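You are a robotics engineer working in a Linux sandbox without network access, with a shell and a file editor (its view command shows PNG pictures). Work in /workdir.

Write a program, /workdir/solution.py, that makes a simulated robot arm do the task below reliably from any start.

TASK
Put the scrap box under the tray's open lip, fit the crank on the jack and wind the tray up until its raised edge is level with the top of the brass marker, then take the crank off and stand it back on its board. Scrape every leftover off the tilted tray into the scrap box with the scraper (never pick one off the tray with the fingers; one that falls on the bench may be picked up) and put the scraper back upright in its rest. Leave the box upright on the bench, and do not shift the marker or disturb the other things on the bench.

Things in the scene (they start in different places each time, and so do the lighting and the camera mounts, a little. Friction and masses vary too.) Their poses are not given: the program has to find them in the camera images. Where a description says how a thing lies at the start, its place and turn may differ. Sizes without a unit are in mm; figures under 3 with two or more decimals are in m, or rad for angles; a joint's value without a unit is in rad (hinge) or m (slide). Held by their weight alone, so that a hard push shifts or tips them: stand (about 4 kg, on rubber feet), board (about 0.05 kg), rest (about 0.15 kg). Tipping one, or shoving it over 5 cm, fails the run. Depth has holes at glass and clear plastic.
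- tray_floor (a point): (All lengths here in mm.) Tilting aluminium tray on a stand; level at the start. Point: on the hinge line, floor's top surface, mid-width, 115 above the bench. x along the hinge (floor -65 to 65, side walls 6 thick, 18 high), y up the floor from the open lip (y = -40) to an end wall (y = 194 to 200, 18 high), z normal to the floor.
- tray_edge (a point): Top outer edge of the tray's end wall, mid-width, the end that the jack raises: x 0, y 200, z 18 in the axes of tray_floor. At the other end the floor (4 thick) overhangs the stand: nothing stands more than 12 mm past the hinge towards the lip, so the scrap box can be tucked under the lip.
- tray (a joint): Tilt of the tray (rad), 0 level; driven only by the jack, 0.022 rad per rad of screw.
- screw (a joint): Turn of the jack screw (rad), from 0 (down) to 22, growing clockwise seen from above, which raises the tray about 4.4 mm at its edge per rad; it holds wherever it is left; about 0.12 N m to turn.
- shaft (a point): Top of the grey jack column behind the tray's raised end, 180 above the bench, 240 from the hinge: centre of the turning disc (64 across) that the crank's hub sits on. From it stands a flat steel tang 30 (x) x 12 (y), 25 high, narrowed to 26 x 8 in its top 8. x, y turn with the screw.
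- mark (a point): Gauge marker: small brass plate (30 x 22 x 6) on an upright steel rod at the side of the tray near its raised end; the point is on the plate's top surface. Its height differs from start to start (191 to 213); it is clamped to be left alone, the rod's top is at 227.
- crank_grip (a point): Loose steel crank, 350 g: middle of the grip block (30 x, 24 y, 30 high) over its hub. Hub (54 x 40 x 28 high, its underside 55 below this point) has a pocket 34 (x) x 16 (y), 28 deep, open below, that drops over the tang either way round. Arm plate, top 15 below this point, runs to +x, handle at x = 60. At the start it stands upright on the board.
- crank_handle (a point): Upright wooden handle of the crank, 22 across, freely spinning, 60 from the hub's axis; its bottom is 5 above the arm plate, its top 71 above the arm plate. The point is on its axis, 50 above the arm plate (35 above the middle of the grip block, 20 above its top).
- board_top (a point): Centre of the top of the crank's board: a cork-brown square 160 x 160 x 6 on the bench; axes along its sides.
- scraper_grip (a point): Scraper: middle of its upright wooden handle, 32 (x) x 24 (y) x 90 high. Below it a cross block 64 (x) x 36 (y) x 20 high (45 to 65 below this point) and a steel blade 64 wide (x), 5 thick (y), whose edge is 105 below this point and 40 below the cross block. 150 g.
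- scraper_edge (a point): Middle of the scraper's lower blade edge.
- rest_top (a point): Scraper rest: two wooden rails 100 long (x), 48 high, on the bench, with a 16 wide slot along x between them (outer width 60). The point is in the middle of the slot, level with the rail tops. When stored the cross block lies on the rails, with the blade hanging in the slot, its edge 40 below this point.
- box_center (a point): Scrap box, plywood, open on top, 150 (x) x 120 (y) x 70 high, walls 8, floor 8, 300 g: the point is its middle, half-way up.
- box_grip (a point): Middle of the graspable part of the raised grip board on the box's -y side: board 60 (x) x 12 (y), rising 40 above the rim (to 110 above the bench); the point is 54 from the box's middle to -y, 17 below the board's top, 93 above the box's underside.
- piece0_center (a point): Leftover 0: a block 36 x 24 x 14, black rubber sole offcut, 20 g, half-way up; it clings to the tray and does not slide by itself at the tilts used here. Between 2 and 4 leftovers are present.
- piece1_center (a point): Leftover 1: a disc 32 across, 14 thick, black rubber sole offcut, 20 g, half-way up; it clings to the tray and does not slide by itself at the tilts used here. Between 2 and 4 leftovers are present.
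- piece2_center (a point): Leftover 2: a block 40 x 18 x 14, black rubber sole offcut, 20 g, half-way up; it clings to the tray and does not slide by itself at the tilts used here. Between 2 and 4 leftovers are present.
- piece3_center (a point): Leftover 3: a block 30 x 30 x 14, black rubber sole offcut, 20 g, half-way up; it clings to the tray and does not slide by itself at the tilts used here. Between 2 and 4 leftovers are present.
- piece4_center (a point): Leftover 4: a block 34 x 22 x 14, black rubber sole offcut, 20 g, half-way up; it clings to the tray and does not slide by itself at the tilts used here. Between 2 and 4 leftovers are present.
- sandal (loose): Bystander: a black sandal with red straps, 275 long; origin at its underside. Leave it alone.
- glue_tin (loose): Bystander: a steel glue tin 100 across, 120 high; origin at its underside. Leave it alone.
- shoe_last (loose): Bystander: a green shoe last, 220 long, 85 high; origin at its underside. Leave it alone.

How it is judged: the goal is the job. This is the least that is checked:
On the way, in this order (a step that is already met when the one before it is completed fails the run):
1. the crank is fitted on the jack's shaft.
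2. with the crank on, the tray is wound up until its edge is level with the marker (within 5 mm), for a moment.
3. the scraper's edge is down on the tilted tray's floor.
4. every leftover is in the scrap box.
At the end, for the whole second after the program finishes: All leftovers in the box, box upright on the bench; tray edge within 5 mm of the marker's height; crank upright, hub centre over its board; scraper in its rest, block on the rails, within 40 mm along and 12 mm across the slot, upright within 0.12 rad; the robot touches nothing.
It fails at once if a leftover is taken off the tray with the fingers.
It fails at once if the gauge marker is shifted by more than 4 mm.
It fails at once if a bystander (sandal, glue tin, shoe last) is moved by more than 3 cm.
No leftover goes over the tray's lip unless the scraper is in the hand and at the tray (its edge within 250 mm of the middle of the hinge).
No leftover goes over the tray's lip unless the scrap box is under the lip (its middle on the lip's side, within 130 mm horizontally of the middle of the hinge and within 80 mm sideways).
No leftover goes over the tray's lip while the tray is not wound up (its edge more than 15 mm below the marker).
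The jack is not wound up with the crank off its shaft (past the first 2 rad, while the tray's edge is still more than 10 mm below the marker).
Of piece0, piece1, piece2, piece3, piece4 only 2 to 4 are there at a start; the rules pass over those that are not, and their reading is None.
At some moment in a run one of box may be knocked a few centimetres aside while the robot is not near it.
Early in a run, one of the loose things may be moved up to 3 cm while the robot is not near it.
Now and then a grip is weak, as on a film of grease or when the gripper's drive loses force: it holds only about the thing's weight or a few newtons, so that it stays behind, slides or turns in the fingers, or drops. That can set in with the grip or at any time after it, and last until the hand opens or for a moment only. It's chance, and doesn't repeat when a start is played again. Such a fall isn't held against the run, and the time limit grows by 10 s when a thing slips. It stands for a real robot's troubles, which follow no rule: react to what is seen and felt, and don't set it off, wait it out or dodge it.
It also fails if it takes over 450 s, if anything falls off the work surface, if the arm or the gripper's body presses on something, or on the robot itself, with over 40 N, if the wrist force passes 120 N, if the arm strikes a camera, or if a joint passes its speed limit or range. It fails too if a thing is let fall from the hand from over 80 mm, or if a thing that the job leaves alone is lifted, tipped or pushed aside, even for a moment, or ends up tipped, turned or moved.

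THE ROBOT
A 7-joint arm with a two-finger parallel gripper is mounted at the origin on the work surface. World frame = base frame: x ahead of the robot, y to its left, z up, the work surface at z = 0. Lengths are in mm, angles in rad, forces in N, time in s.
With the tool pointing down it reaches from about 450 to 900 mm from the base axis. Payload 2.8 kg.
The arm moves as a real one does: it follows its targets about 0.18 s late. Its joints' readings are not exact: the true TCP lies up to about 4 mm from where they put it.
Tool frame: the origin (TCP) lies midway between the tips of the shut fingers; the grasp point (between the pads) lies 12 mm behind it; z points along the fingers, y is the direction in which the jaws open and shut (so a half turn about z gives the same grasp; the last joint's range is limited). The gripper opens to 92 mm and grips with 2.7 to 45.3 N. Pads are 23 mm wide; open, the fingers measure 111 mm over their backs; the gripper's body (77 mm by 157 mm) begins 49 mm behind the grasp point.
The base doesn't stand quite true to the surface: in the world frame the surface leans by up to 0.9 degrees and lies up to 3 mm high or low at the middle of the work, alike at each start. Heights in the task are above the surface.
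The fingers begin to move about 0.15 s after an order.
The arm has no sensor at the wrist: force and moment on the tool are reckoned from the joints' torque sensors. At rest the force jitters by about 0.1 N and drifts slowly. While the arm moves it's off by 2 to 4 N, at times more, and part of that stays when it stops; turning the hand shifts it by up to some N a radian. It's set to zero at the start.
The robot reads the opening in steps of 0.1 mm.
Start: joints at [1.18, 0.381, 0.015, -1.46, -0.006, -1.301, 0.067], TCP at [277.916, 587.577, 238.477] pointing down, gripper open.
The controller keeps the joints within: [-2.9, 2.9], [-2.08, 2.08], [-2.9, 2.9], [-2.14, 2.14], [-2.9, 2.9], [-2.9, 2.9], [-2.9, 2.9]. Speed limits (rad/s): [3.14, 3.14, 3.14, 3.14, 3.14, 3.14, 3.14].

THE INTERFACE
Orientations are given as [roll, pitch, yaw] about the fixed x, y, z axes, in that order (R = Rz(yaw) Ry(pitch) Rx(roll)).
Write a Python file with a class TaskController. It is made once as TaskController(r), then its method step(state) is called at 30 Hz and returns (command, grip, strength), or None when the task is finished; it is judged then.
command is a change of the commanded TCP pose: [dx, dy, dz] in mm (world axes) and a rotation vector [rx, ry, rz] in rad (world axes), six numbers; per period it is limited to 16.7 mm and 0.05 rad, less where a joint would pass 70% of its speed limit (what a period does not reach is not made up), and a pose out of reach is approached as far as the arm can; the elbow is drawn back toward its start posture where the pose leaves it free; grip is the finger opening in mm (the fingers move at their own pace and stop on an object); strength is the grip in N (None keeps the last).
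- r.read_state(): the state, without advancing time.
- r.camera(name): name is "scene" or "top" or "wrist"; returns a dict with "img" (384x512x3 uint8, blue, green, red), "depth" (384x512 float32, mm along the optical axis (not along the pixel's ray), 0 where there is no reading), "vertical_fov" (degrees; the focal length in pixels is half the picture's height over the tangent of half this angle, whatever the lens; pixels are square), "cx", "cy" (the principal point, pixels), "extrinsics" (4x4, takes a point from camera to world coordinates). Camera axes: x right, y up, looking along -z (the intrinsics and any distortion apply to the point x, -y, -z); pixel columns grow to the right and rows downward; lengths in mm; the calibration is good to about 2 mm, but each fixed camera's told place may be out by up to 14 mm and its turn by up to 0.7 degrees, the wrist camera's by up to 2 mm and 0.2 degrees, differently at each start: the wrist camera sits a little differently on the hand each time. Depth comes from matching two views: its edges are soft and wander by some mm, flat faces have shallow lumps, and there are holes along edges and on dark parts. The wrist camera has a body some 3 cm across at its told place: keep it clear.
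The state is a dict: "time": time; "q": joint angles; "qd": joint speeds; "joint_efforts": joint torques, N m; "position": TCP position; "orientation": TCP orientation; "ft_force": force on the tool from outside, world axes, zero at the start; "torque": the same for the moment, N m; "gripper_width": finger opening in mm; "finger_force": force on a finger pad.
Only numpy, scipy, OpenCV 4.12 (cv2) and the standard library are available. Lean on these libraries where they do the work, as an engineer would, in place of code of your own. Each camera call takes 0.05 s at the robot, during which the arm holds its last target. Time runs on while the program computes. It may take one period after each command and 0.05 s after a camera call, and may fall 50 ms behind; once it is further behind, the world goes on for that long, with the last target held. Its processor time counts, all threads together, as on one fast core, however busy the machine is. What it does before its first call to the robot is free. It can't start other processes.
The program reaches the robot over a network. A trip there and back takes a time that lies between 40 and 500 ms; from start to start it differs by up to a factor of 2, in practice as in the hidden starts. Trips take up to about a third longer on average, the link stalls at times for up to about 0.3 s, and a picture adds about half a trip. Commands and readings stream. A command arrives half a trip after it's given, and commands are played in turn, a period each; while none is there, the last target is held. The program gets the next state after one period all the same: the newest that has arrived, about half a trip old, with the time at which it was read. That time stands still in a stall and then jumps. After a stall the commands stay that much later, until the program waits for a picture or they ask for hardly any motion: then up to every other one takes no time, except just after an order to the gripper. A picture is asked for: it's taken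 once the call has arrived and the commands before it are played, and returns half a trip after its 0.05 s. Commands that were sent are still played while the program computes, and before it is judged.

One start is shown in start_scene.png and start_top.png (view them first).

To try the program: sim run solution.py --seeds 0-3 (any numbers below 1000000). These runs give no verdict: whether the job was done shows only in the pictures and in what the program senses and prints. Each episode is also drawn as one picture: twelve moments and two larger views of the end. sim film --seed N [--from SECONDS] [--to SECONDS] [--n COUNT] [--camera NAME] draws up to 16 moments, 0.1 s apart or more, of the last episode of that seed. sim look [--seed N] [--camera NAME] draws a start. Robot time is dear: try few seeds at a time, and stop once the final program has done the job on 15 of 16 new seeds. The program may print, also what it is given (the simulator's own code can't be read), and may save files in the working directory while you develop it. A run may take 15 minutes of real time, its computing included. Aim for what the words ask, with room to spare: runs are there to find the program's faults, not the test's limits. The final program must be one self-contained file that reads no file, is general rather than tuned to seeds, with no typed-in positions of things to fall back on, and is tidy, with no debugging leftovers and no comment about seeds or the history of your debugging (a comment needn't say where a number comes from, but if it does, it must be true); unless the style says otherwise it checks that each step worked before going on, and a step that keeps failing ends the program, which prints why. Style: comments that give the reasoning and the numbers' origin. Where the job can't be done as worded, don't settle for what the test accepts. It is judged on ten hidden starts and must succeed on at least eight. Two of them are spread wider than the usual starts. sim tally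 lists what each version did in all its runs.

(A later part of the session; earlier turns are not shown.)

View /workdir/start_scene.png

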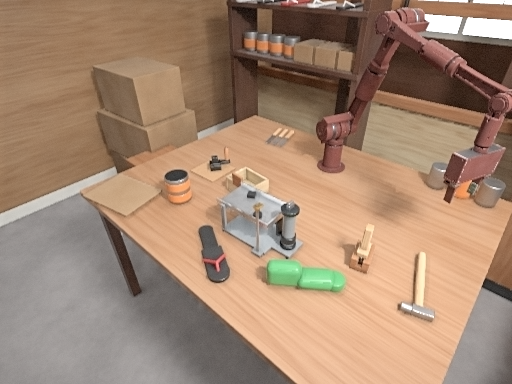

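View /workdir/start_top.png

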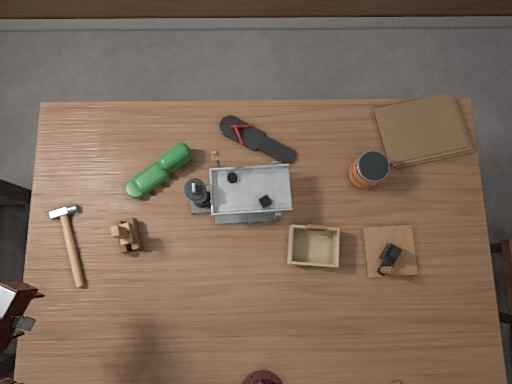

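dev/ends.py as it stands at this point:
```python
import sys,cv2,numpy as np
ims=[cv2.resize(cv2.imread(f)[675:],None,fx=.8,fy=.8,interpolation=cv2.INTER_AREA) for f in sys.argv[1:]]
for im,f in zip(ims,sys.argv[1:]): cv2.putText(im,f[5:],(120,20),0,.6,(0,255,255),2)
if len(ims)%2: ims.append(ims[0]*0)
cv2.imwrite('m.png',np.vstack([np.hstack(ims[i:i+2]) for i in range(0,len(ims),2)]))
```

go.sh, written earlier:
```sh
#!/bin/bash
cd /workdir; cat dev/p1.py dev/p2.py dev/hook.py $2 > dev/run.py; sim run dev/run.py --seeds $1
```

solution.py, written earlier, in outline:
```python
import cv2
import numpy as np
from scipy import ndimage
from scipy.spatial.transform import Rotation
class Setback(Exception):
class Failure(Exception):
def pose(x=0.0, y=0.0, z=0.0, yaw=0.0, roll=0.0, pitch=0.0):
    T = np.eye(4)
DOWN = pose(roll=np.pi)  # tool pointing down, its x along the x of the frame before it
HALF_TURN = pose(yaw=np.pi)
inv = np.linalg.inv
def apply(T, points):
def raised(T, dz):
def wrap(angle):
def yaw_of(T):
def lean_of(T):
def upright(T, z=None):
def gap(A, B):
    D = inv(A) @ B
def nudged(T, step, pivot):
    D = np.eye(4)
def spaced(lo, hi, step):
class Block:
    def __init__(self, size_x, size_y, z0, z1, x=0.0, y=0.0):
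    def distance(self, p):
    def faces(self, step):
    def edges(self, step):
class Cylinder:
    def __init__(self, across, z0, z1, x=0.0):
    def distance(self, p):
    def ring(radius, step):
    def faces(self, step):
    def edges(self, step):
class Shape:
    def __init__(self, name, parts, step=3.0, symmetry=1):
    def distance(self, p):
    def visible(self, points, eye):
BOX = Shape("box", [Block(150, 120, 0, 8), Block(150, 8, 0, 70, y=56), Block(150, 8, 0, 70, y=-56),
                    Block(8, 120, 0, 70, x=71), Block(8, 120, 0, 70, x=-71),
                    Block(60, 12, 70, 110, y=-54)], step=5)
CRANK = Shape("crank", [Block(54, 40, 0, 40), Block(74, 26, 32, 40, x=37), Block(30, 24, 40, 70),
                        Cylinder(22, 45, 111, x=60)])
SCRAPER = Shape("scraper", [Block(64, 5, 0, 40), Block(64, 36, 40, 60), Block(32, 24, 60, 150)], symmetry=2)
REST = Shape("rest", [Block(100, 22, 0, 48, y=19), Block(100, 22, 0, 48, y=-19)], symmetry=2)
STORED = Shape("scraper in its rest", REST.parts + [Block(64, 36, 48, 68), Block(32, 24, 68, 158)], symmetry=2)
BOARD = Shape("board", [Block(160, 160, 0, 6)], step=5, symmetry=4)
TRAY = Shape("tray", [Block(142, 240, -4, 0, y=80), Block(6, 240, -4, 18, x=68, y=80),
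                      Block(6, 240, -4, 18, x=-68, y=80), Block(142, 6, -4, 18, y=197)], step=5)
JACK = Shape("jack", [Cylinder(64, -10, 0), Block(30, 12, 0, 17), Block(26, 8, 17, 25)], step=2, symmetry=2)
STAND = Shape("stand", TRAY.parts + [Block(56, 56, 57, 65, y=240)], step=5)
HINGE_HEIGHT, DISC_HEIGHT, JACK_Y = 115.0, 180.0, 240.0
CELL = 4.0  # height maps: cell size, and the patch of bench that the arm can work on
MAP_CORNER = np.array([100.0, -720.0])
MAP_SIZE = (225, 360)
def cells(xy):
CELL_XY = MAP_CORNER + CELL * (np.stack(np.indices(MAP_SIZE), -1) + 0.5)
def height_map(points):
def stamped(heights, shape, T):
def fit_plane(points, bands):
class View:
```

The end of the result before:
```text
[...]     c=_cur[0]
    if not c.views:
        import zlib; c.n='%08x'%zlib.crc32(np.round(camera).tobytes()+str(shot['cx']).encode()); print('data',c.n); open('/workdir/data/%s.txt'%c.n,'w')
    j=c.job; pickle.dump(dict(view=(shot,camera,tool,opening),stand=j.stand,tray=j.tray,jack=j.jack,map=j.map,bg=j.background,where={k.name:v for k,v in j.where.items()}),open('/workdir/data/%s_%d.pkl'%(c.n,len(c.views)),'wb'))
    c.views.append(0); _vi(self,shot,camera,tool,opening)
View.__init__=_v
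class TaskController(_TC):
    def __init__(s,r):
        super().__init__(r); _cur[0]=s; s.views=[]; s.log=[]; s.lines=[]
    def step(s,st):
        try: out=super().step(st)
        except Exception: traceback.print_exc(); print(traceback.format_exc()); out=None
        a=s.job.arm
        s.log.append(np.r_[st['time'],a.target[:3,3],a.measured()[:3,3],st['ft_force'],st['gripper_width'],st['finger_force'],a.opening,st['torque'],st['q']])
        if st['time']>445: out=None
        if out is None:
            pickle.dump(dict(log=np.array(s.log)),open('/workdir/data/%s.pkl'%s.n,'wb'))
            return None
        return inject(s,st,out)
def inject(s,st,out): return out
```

```bash
cd /workdir && sim film --seed 100 --from 0 --to 45 --n 16 --camera top; sim look --seed 100 --camera top
```

```text
picture: /workdir/pics/part_4_100.png
picture: /workdir/pics/look_9.png
```

View /workdir/pics/part_4_100.png

View /workdir/pics/look_9.png

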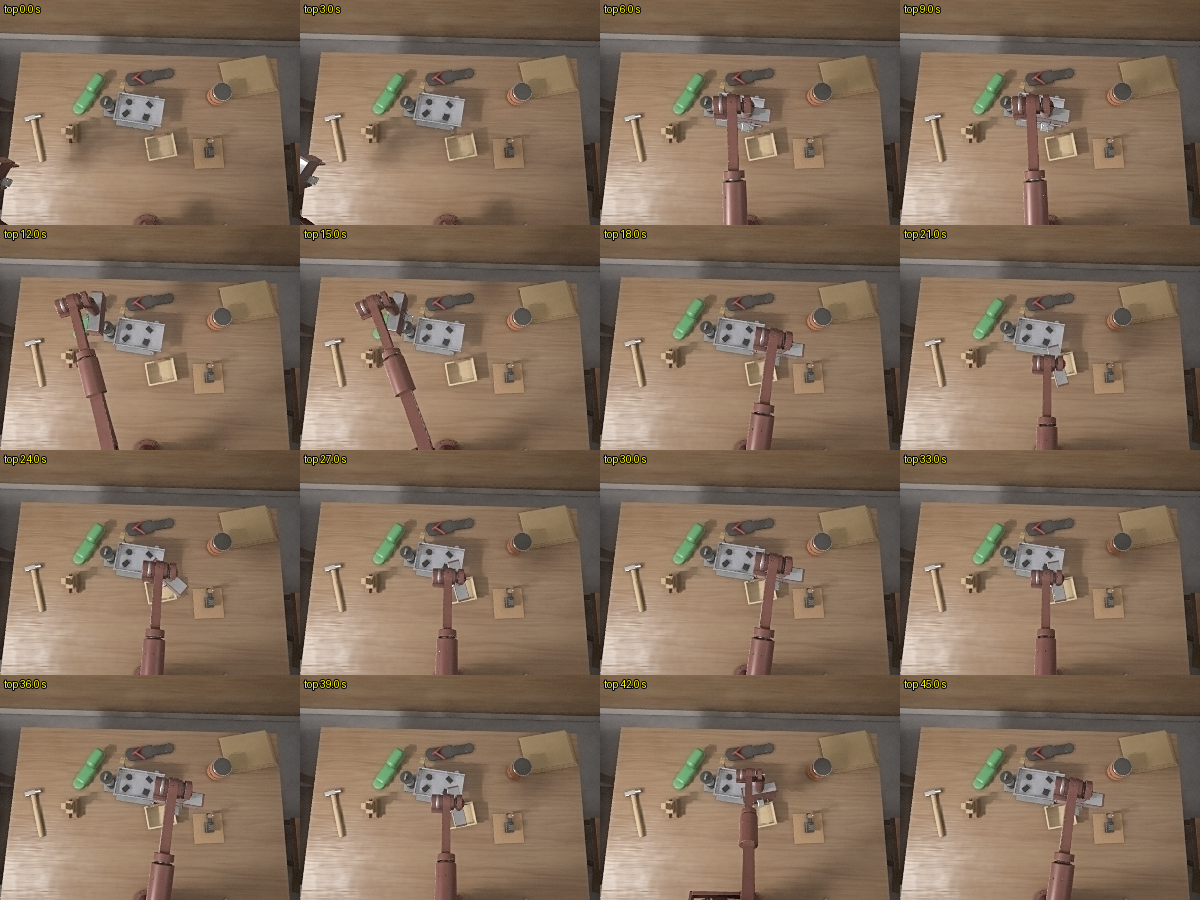

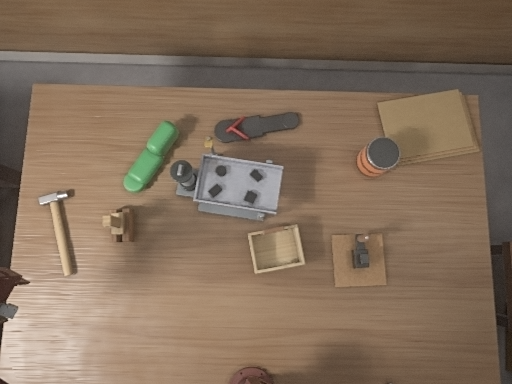

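```bash
cd /workdir && cat > dev/stop30.py <<'E'
def inject(s,st,out):
    if st['time']>29:
        pickle.dump(dict(log=np.array(s.log)),open('/workdir/data/%s.pkl'%s.n,'wb')); return None
    return out
E
dev/go.sh 100 dev/stop30.py; cat $(ls -t data/*.txt | head -1); python3 dev/ends.py pics/film_110_10[123].png
```

View /workdir/m.png

```text
seed 100: ran (30.69 s, 3.23 s of it while the program computed)
  peaks (forces smoothed over 0.04 s; joint_speed as a share of its limit): {'wrist_N': 17.78, 'joint_speed': 0.41}
  printed:
    data ffbf92cf
     15.3 s  4 leftovers on the tray
     15.3 s  done: survey the bench
     28.5 s  the grip feels weak; gripping again
seed 100 drawn, picture: /workdir/pics/film_111_100.png
1 run
  0.0   #0 top box <414.0 -86.0 0.0 | 0.000 0.000 1.833> [0.31 0.95 0.96]
  0.0   #0 top scraper in its rest <482.0 390.0 0.0 | 0.000 0.000 0.131> [0.16 0.5  0.69]
  0.0   #0 top crank <386.0 -342.0 6.0 | 0.000 0.000 0.000> [0.17 0.55 0.63]
  7.7   #1 tray  <588.0 -34.6 115.0 | -0.001 0.002 -0.149> 0.93
 11.0   #2 jack  <621.6 207.1 179.7 | 0.000 0.000 2.984> 0.99
 11.0   #2 mark 486 [211.1  211.95 212.7 ]
 15.3   #3 jack  <623.9 205.9 179.4 | 0.000 0.000 2.989> 0.98
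 15.3   #3 mark 0 None
 15.3   #3 tray  <588.5 -33.4 115.0 | -0.001 0.002 -0.148> 0.92
 15.3   #3 cam [ 0.42 -1.23  0.  ] <0.0 0.0 1.1 | -0.005 0.002 -0.000> [ 3.47 15.23 -0.  ]
 15.3 ** 4 leftovers on the tray
 15.3 ** done: survey the bench
 18.3   #4 tray  <589.3 -33.5 114.3 | 0.000 0.002 -0.147> 0.92
 20.6   #5 locate box <449.8 -65.0 -1.0 | 0.000 0.000 1.766> 0.97
 22.3   #6 locate box <449.7 -64.4 -0.9 | 0.000 0.000 1.767> 0.98
 22.3   #6 choose box 5.09 <-0.0 -50.9 82.4 | 3.142 0.262 -1.571> 60 <577.9 -110.6 -0.7 | 0.000 0.000 -0.147>
 28.5   #6 close 60.00 12.68 [-3.41 10.52  4.46]
 28.5 ** the grip feels weak; gripping again
```

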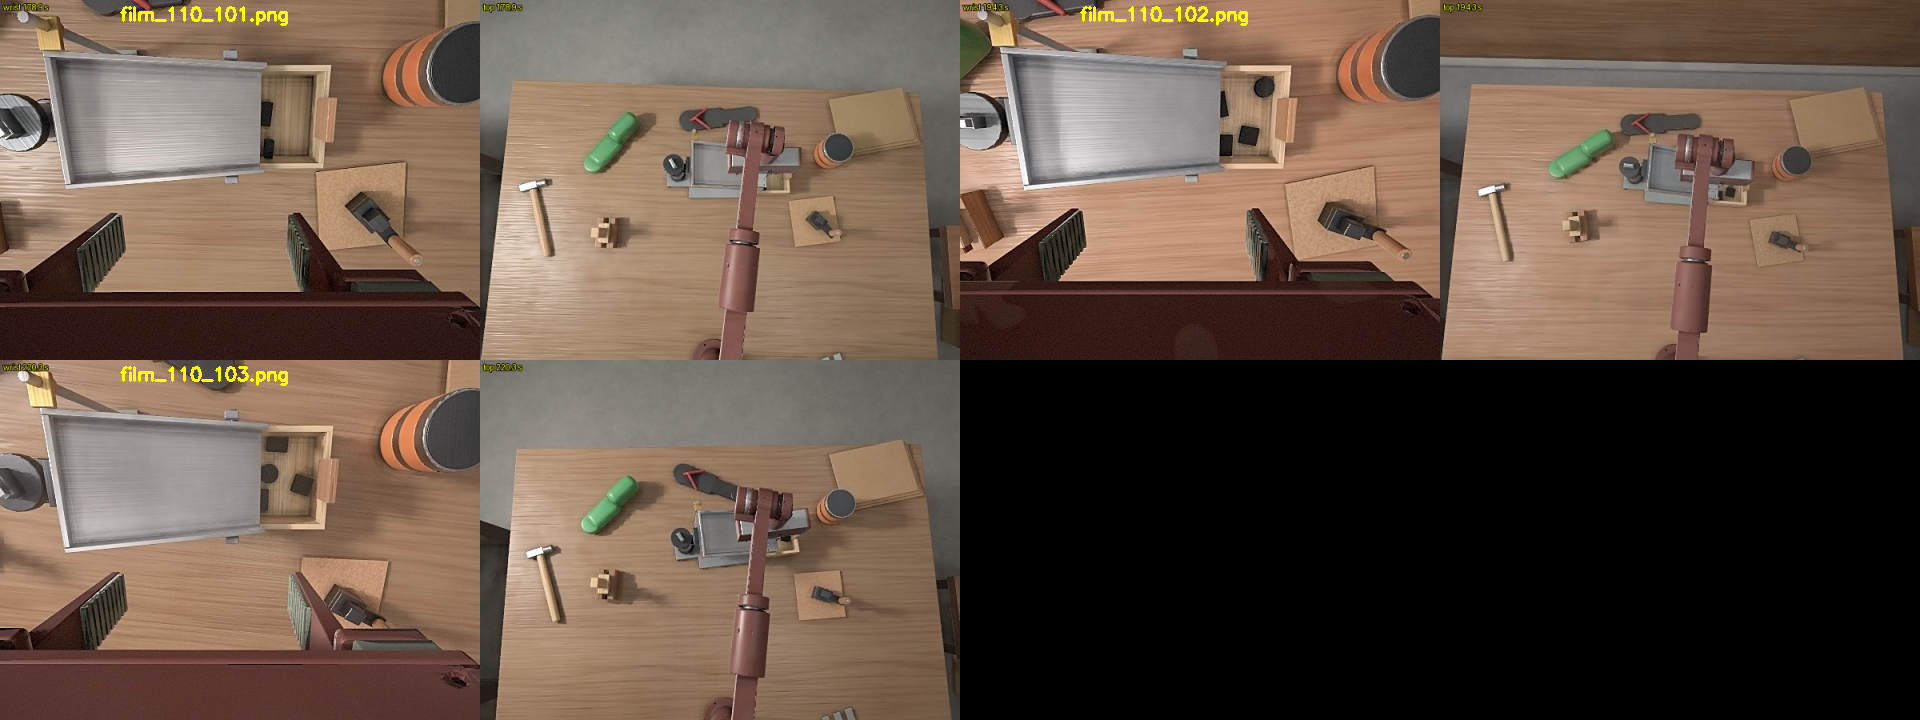

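```bash
cd /workdir && cat > dev/t9.py <<'E'
import pickle,sys,numpy as np
sys.path.insert(0,'.')
from solution import *
np.set_printoptions(linewidth=250,precision=0,suppress=True)
for i in (4,6):
    d=pickle.load(open('data/ffbf92cf_%d.pkl'%i,'rb')); v=View(*d['view'])
    p=apply(inv(d['stand']),v.points())
    xs=np.arange(-112,-60,4); ys=np.arange(-28,40,4)
    for sg in (1,-1):
        print(i,sg,xs)
        for y in ys:
            print(y,np.array([ (p[m,2].max() if (m:=(np.abs(sg*p[:,0]-x)<2)&(np.abs(p[:,1]-y)<2)).any() else np.nan) for x in xs]))
E
python3 dev/t9.py; grep -n "def place_box" -A22 dev/p3.py; grep -n "STAND" dev/p?.py; cat dev/inj.py
```

```text
4 1 [-112 -108 -104 -100  -96  -92  -88  -84  -80  -76  -72  -68  -64]
-28 [  -6.  -12. -114. -114. -114. -114. -114. -115.   nan   nan   nan    9.   16.]
-24 [  -5. -115. -113. -114. -114. -114. -113.   nan   nan   nan   nan   12.   18.]
-20 [ -14. -114. -114. -114. -115. -113. -112.   nan   nan   nan   nan   18.   17.]
-16 [-109. -114. -114. -114. -115. -114. -113.   nan   nan   nan   nan   17.   17.]
-12 [-111. -115. -114. -113. -114. -113. -114.   nan   nan   nan   nan   18.   16.]
-8 [-114. -115. -114. -114. -114. -115. -113.   nan   nan    6.    9.   17.   16.]
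-4 [-115. -115. -115. -115. -114. -115.   nan   nan   10.   12.   10.   17.   17.]
0 [-114. -115. -115. -114. -114. -114.   nan   nan   11.   12.   11.   15.   17.]
4 [-115. -113. -113. -113. -115.   nan   nan   nan   11.   12.   11.   12.   17.]
8 [-114. -115. -114. -114. -114.   nan   nan   nan   nan   12.   nan   nan   15.]
12 [-115. -115. -115. -115. -116.   nan   nan   nan   nan   nan   nan   nan   15.]
16 [-114. -115. -114. -114.   nan   nan   nan   nan   nan   nan   nan   nan   16.]
20 [-114. -113. -114.   nan   nan   nan   nan   nan   nan   nan   nan   nan   17.]
24 [-114. -114. -114.   nan   nan   nan   nan   nan   nan   nan   nan   nan   17.]
28 [-113. -111.   nan   nan   nan   nan   nan   nan   nan   nan   nan   10.   18.]
32 [-114. -111.   nan   nan   nan   nan   nan   nan   nan   nan   nan   nan   18.]
36 [-113. -113.   nan   nan   nan   nan   nan   nan   nan   nan   nan   nan   16.]
4 -1 [-112 -108 -104 -100  -96  -92  -88  -84  -80  -76  -72  -68  -64]
-28 [-115. -114. -113. -114. -112. -112. -111. -116. -113. -115.   11.   18.    1.]
-24 [-116. -113. -115.   nan   nan   nan   nan   nan   nan   nan   nan   17.    1.]
-20 [-115. -114.   nan   nan   nan   nan   nan   nan   nan   nan   13.   17.    1.]
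-16 [-115. -114.   nan   nan   nan   nan   nan   nan   nan   nan   15.   18.    5.]
-12 [-116. -113.   nan   nan   nan   nan   nan   nan   nan   nan   16.   18.    6.]
-8 [-114. -114.   nan   nan   nan   nan   nan   -6.   12.   12.   17.   18.   10.]
-4 [-113. -114.   nan   nan   nan   nan   nan    9.   12.   13.   16.   18.    1.]
0 [-116. -113.   nan   nan   nan   nan   nan   10.   11.   13.   16.   17.    1.]
4 [-115.   nan   nan   nan   nan   nan   nan   10.   13.   13.   16.   19.    0.]
8 [-113.   nan   nan   nan   nan   nan   nan   10.   10.   11.   11.   17.    1.]
12 [nan nan nan nan nan nan nan nan nan nan nan 17.  0.]
16 [nan nan nan nan nan nan nan nan nan nan nan 18.  6.]
20 [nan nan nan nan nan nan nan nan nan nan 13. 18.  6.]
24 [nan nan nan nan nan nan nan nan nan nan nan 17.  2.]
28 [nan nan nan nan nan nan nan nan nan nan 15. 17.  1.]
32 [nan nan nan nan nan nan nan nan nan nan 16. 19.  0.]
36 [nan nan nan nan nan nan nan nan nan nan 16. 17.  0.]
6 1 [-112 -108 -104 -100  -96  -92  -88  -84  -80  -76  -72  -68  -64]
-28 [-107. -106. -107. -105. -106.   -7.   -4.   -5.   -5.   nan   16.   19.   14.]
-24 [-107. -107. -107. -106. -106.   -5.   -4.   -5.   nan   nan   17.   18.   16.]
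-20 [-106. -106. -106. -106. -106.   -5.   -4.   -5.   nan   nan   19.   19.   16.]
-16 [-106. -105. -107. -107.   -7.   -4.   -4.   -6.   nan   nan   18.   18.   15.]
-12 [-105. -106. -106. -106.   -5.   -5.   -5.   -6.   nan   nan   18.   18.   14.]
-8 [-106. -105. -106. -107.   -6.   -4.   -5.   11.   12.   11.   18.   18.   13.]
-4 [-106. -105. -107. -104.   nan  -13.   -7.   12.   12.   12.   17.   19.    4.]
0 [-105. -106. -107. -103.   nan   nan    5.   13.   13.   13.   17.   18.   14.]
4 [-106. -107. -107.  -45.  -42.   nan   nan   12.   13.   13.   18.   19.   12.]
8 [-106. -106.  -51.  -45.  -44.  -47.   nan   11.   12.   12.   19.   18.   13.]
12 [-106. -105.  -47.  -44.  -45.   nan   nan   nan   nan   nan   18.   19.   13.]
16 [-106. -106.  -45.  -45.  -45.   nan   nan   nan   nan   nan   18.   19.   13.]
20 [-106. -104.  -45.  -44.  -46.   nan   nan   nan   nan   nan   18.   19.    4.]
24 [-106.  -54.  -44.  -44.   nan   nan   nan   nan   nan   nan   17.   18.   13.]
28 [ -44.  -45.  -43.   nan   nan   nan   nan -103. -103.   nan   16.   18.    3.]
32 [ -44.  -43.  -44.   nan   nan   nan   nan -103. -102.   nan   17.   18.   14.]
36 [  nan  -44.  -45.   nan   nan   nan -109. -103. -102.   nan   15.   18.   14.]
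6 -1 [-112 -108 -104 -100  -96  -92  -88  -84  -80  -76  -72  -68  -64]
-28 [-114. -114. -115. -114. -114. -115. -115. -114. -114. -114. -115.   17.   19.]
-24 [-114. -114. -113.   nan   nan   nan -113. -115. -114. -113. -113.   17.   18.]
-20 [nan nan nan nan nan nan nan nan nan nan nan 18. 19.]
-16 [nan nan nan nan nan nan nan nan nan nan nan 18. 18.]
-12 [nan nan nan nan nan nan nan nan nan nan 14. 18. 19.]
-8 [nan nan nan nan nan nan nan nan nan 11. 14. 17. 18.]
-4 [nan nan nan nan nan nan nan nan  9. 12. 15. 18. 18.]
0 [nan nan nan nan nan nan nan nan nan 12. 15. 17. 19.]
4 [nan nan nan nan nan nan nan nan nan 12. 15. 18. 18.]
8 [nan nan nan nan nan nan nan nan nan nan 15. 18. 18.]
12 [nan nan nan nan nan nan nan nan nan nan nan 17. 18.]
16 [nan nan nan nan nan nan nan nan nan nan nan 17. 18.]
20 [nan nan nan nan nan nan nan nan nan nan nan 18. 17.]
24 [nan nan nan nan nan nan nan nan nan nan nan 18. 18.]
28 [nan nan nan nan nan nan nan nan nan nan nan 18. 17.]
32 [nan nan nan nan nan nan nan nan nan nan nan 18. 18.]
36 [nan nan nan nan nan nan nan nan nan nan nan 18. 18.]
573:    def place_box(self):
574-        if gap(self.where[BOX], self.stand @ BOX_PLACE)[0] > 100:  # a long way to go: see what stands along it
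575-            self.measure_tray((yield from self.go_and_look(self.stand @ pose(-90, -80, 250) @ DOWN)))
576-        box, _ = yield from self.find_box()
577-        if self.box_is_placed(box):
578-            return
579-        goal = self.stand @ BOX_PLACE
580-        grip, size, _ = self.plan_grip(BOX, box, BOX_GRIPS, [goal])
581-        yield from self.pick(BOX, box, grip, size, CARRY)
582-        # The last 30 mm go straight in; fewer if something stands close behind the box's place.
583-        behind = apply(goal, [[x, -60, 0] for x in range(-75, 76, 15)])
584-        run_in = np.clip(room_around(self.map, 12)[cells(behind[:, :2])].min() - 20, 8, 30)
585-        yield from self.carry(goal @ pose(y=-run_in), CARRY)
586-        yield from self.arm.move(*[(self.tool_for(goal @ pose(0, y, 12)), SLOW) for y in (-run_in, 0)])
587-        yield from self.put_down(goal)
588-        box, _ = yield from self.find_box()
589-        if not self.box_is_placed(box):
590-            raise Setback("the box is not square under the lip")
591-
592-    # ---- crank
593-
594-    def seats(self):
595-        return [self.jack, self.jack @ HALF_TURN]
dev/p1.py:190:STAND = Shape("stand", TRAY.parts + [Block(56, 56, 57, 65, y=240)], step=5)
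dev/p1.py:357:STANDING = ANY_WAY[:, [0, 1, 2, 5]]
dev/p1.py:455:def fit(shape, guess, view, points, ways=STANDING):
dev/p3.py:518:        rough = self.stand = match(STAND, HINGE_HEIGHT, heights, blur=6)[0]
dev/p3.py:530:        self.stand = match(STAND, HINGE_HEIGHT, height_map(overview.points()), rough[:3, 3], 70)[0]
_st=dict(i=0,t0=None,mode=None,n={})
_tr=trace
def trace(*a):
    _tr(*a); key=a[0]+(':'+_cur[0].job.held.name if _cur[0].job.held else '')
    _st['n'][key]=_st['n'].get(key,0)+1
    if _st['i']<len(SC) and _st['t0'] is None:
        k,n,d,m=SC[_st['i']]
        if k==key and _st['n'][key]>=n: _st['t0']=len(_cur[0].log)+int(d*30)+2; _st['mode']=m
def inject(s,st,out):
    if _st['t0'] is None or len(s.log)<_st['t0']: return out
    if len(s.log)==_st['t0']: s.job.say('INJECT '+_st['mode'])
    over=out[1]>0 if _st['mode']=='weak' else len(s.log)>_st['t0']+12
    if over: _st['t0']=None; _st['i']+=1; return out
    return (out[0],out[1],2.7) if _st['mode']=='weak' else (out[0],45,out[2])
```

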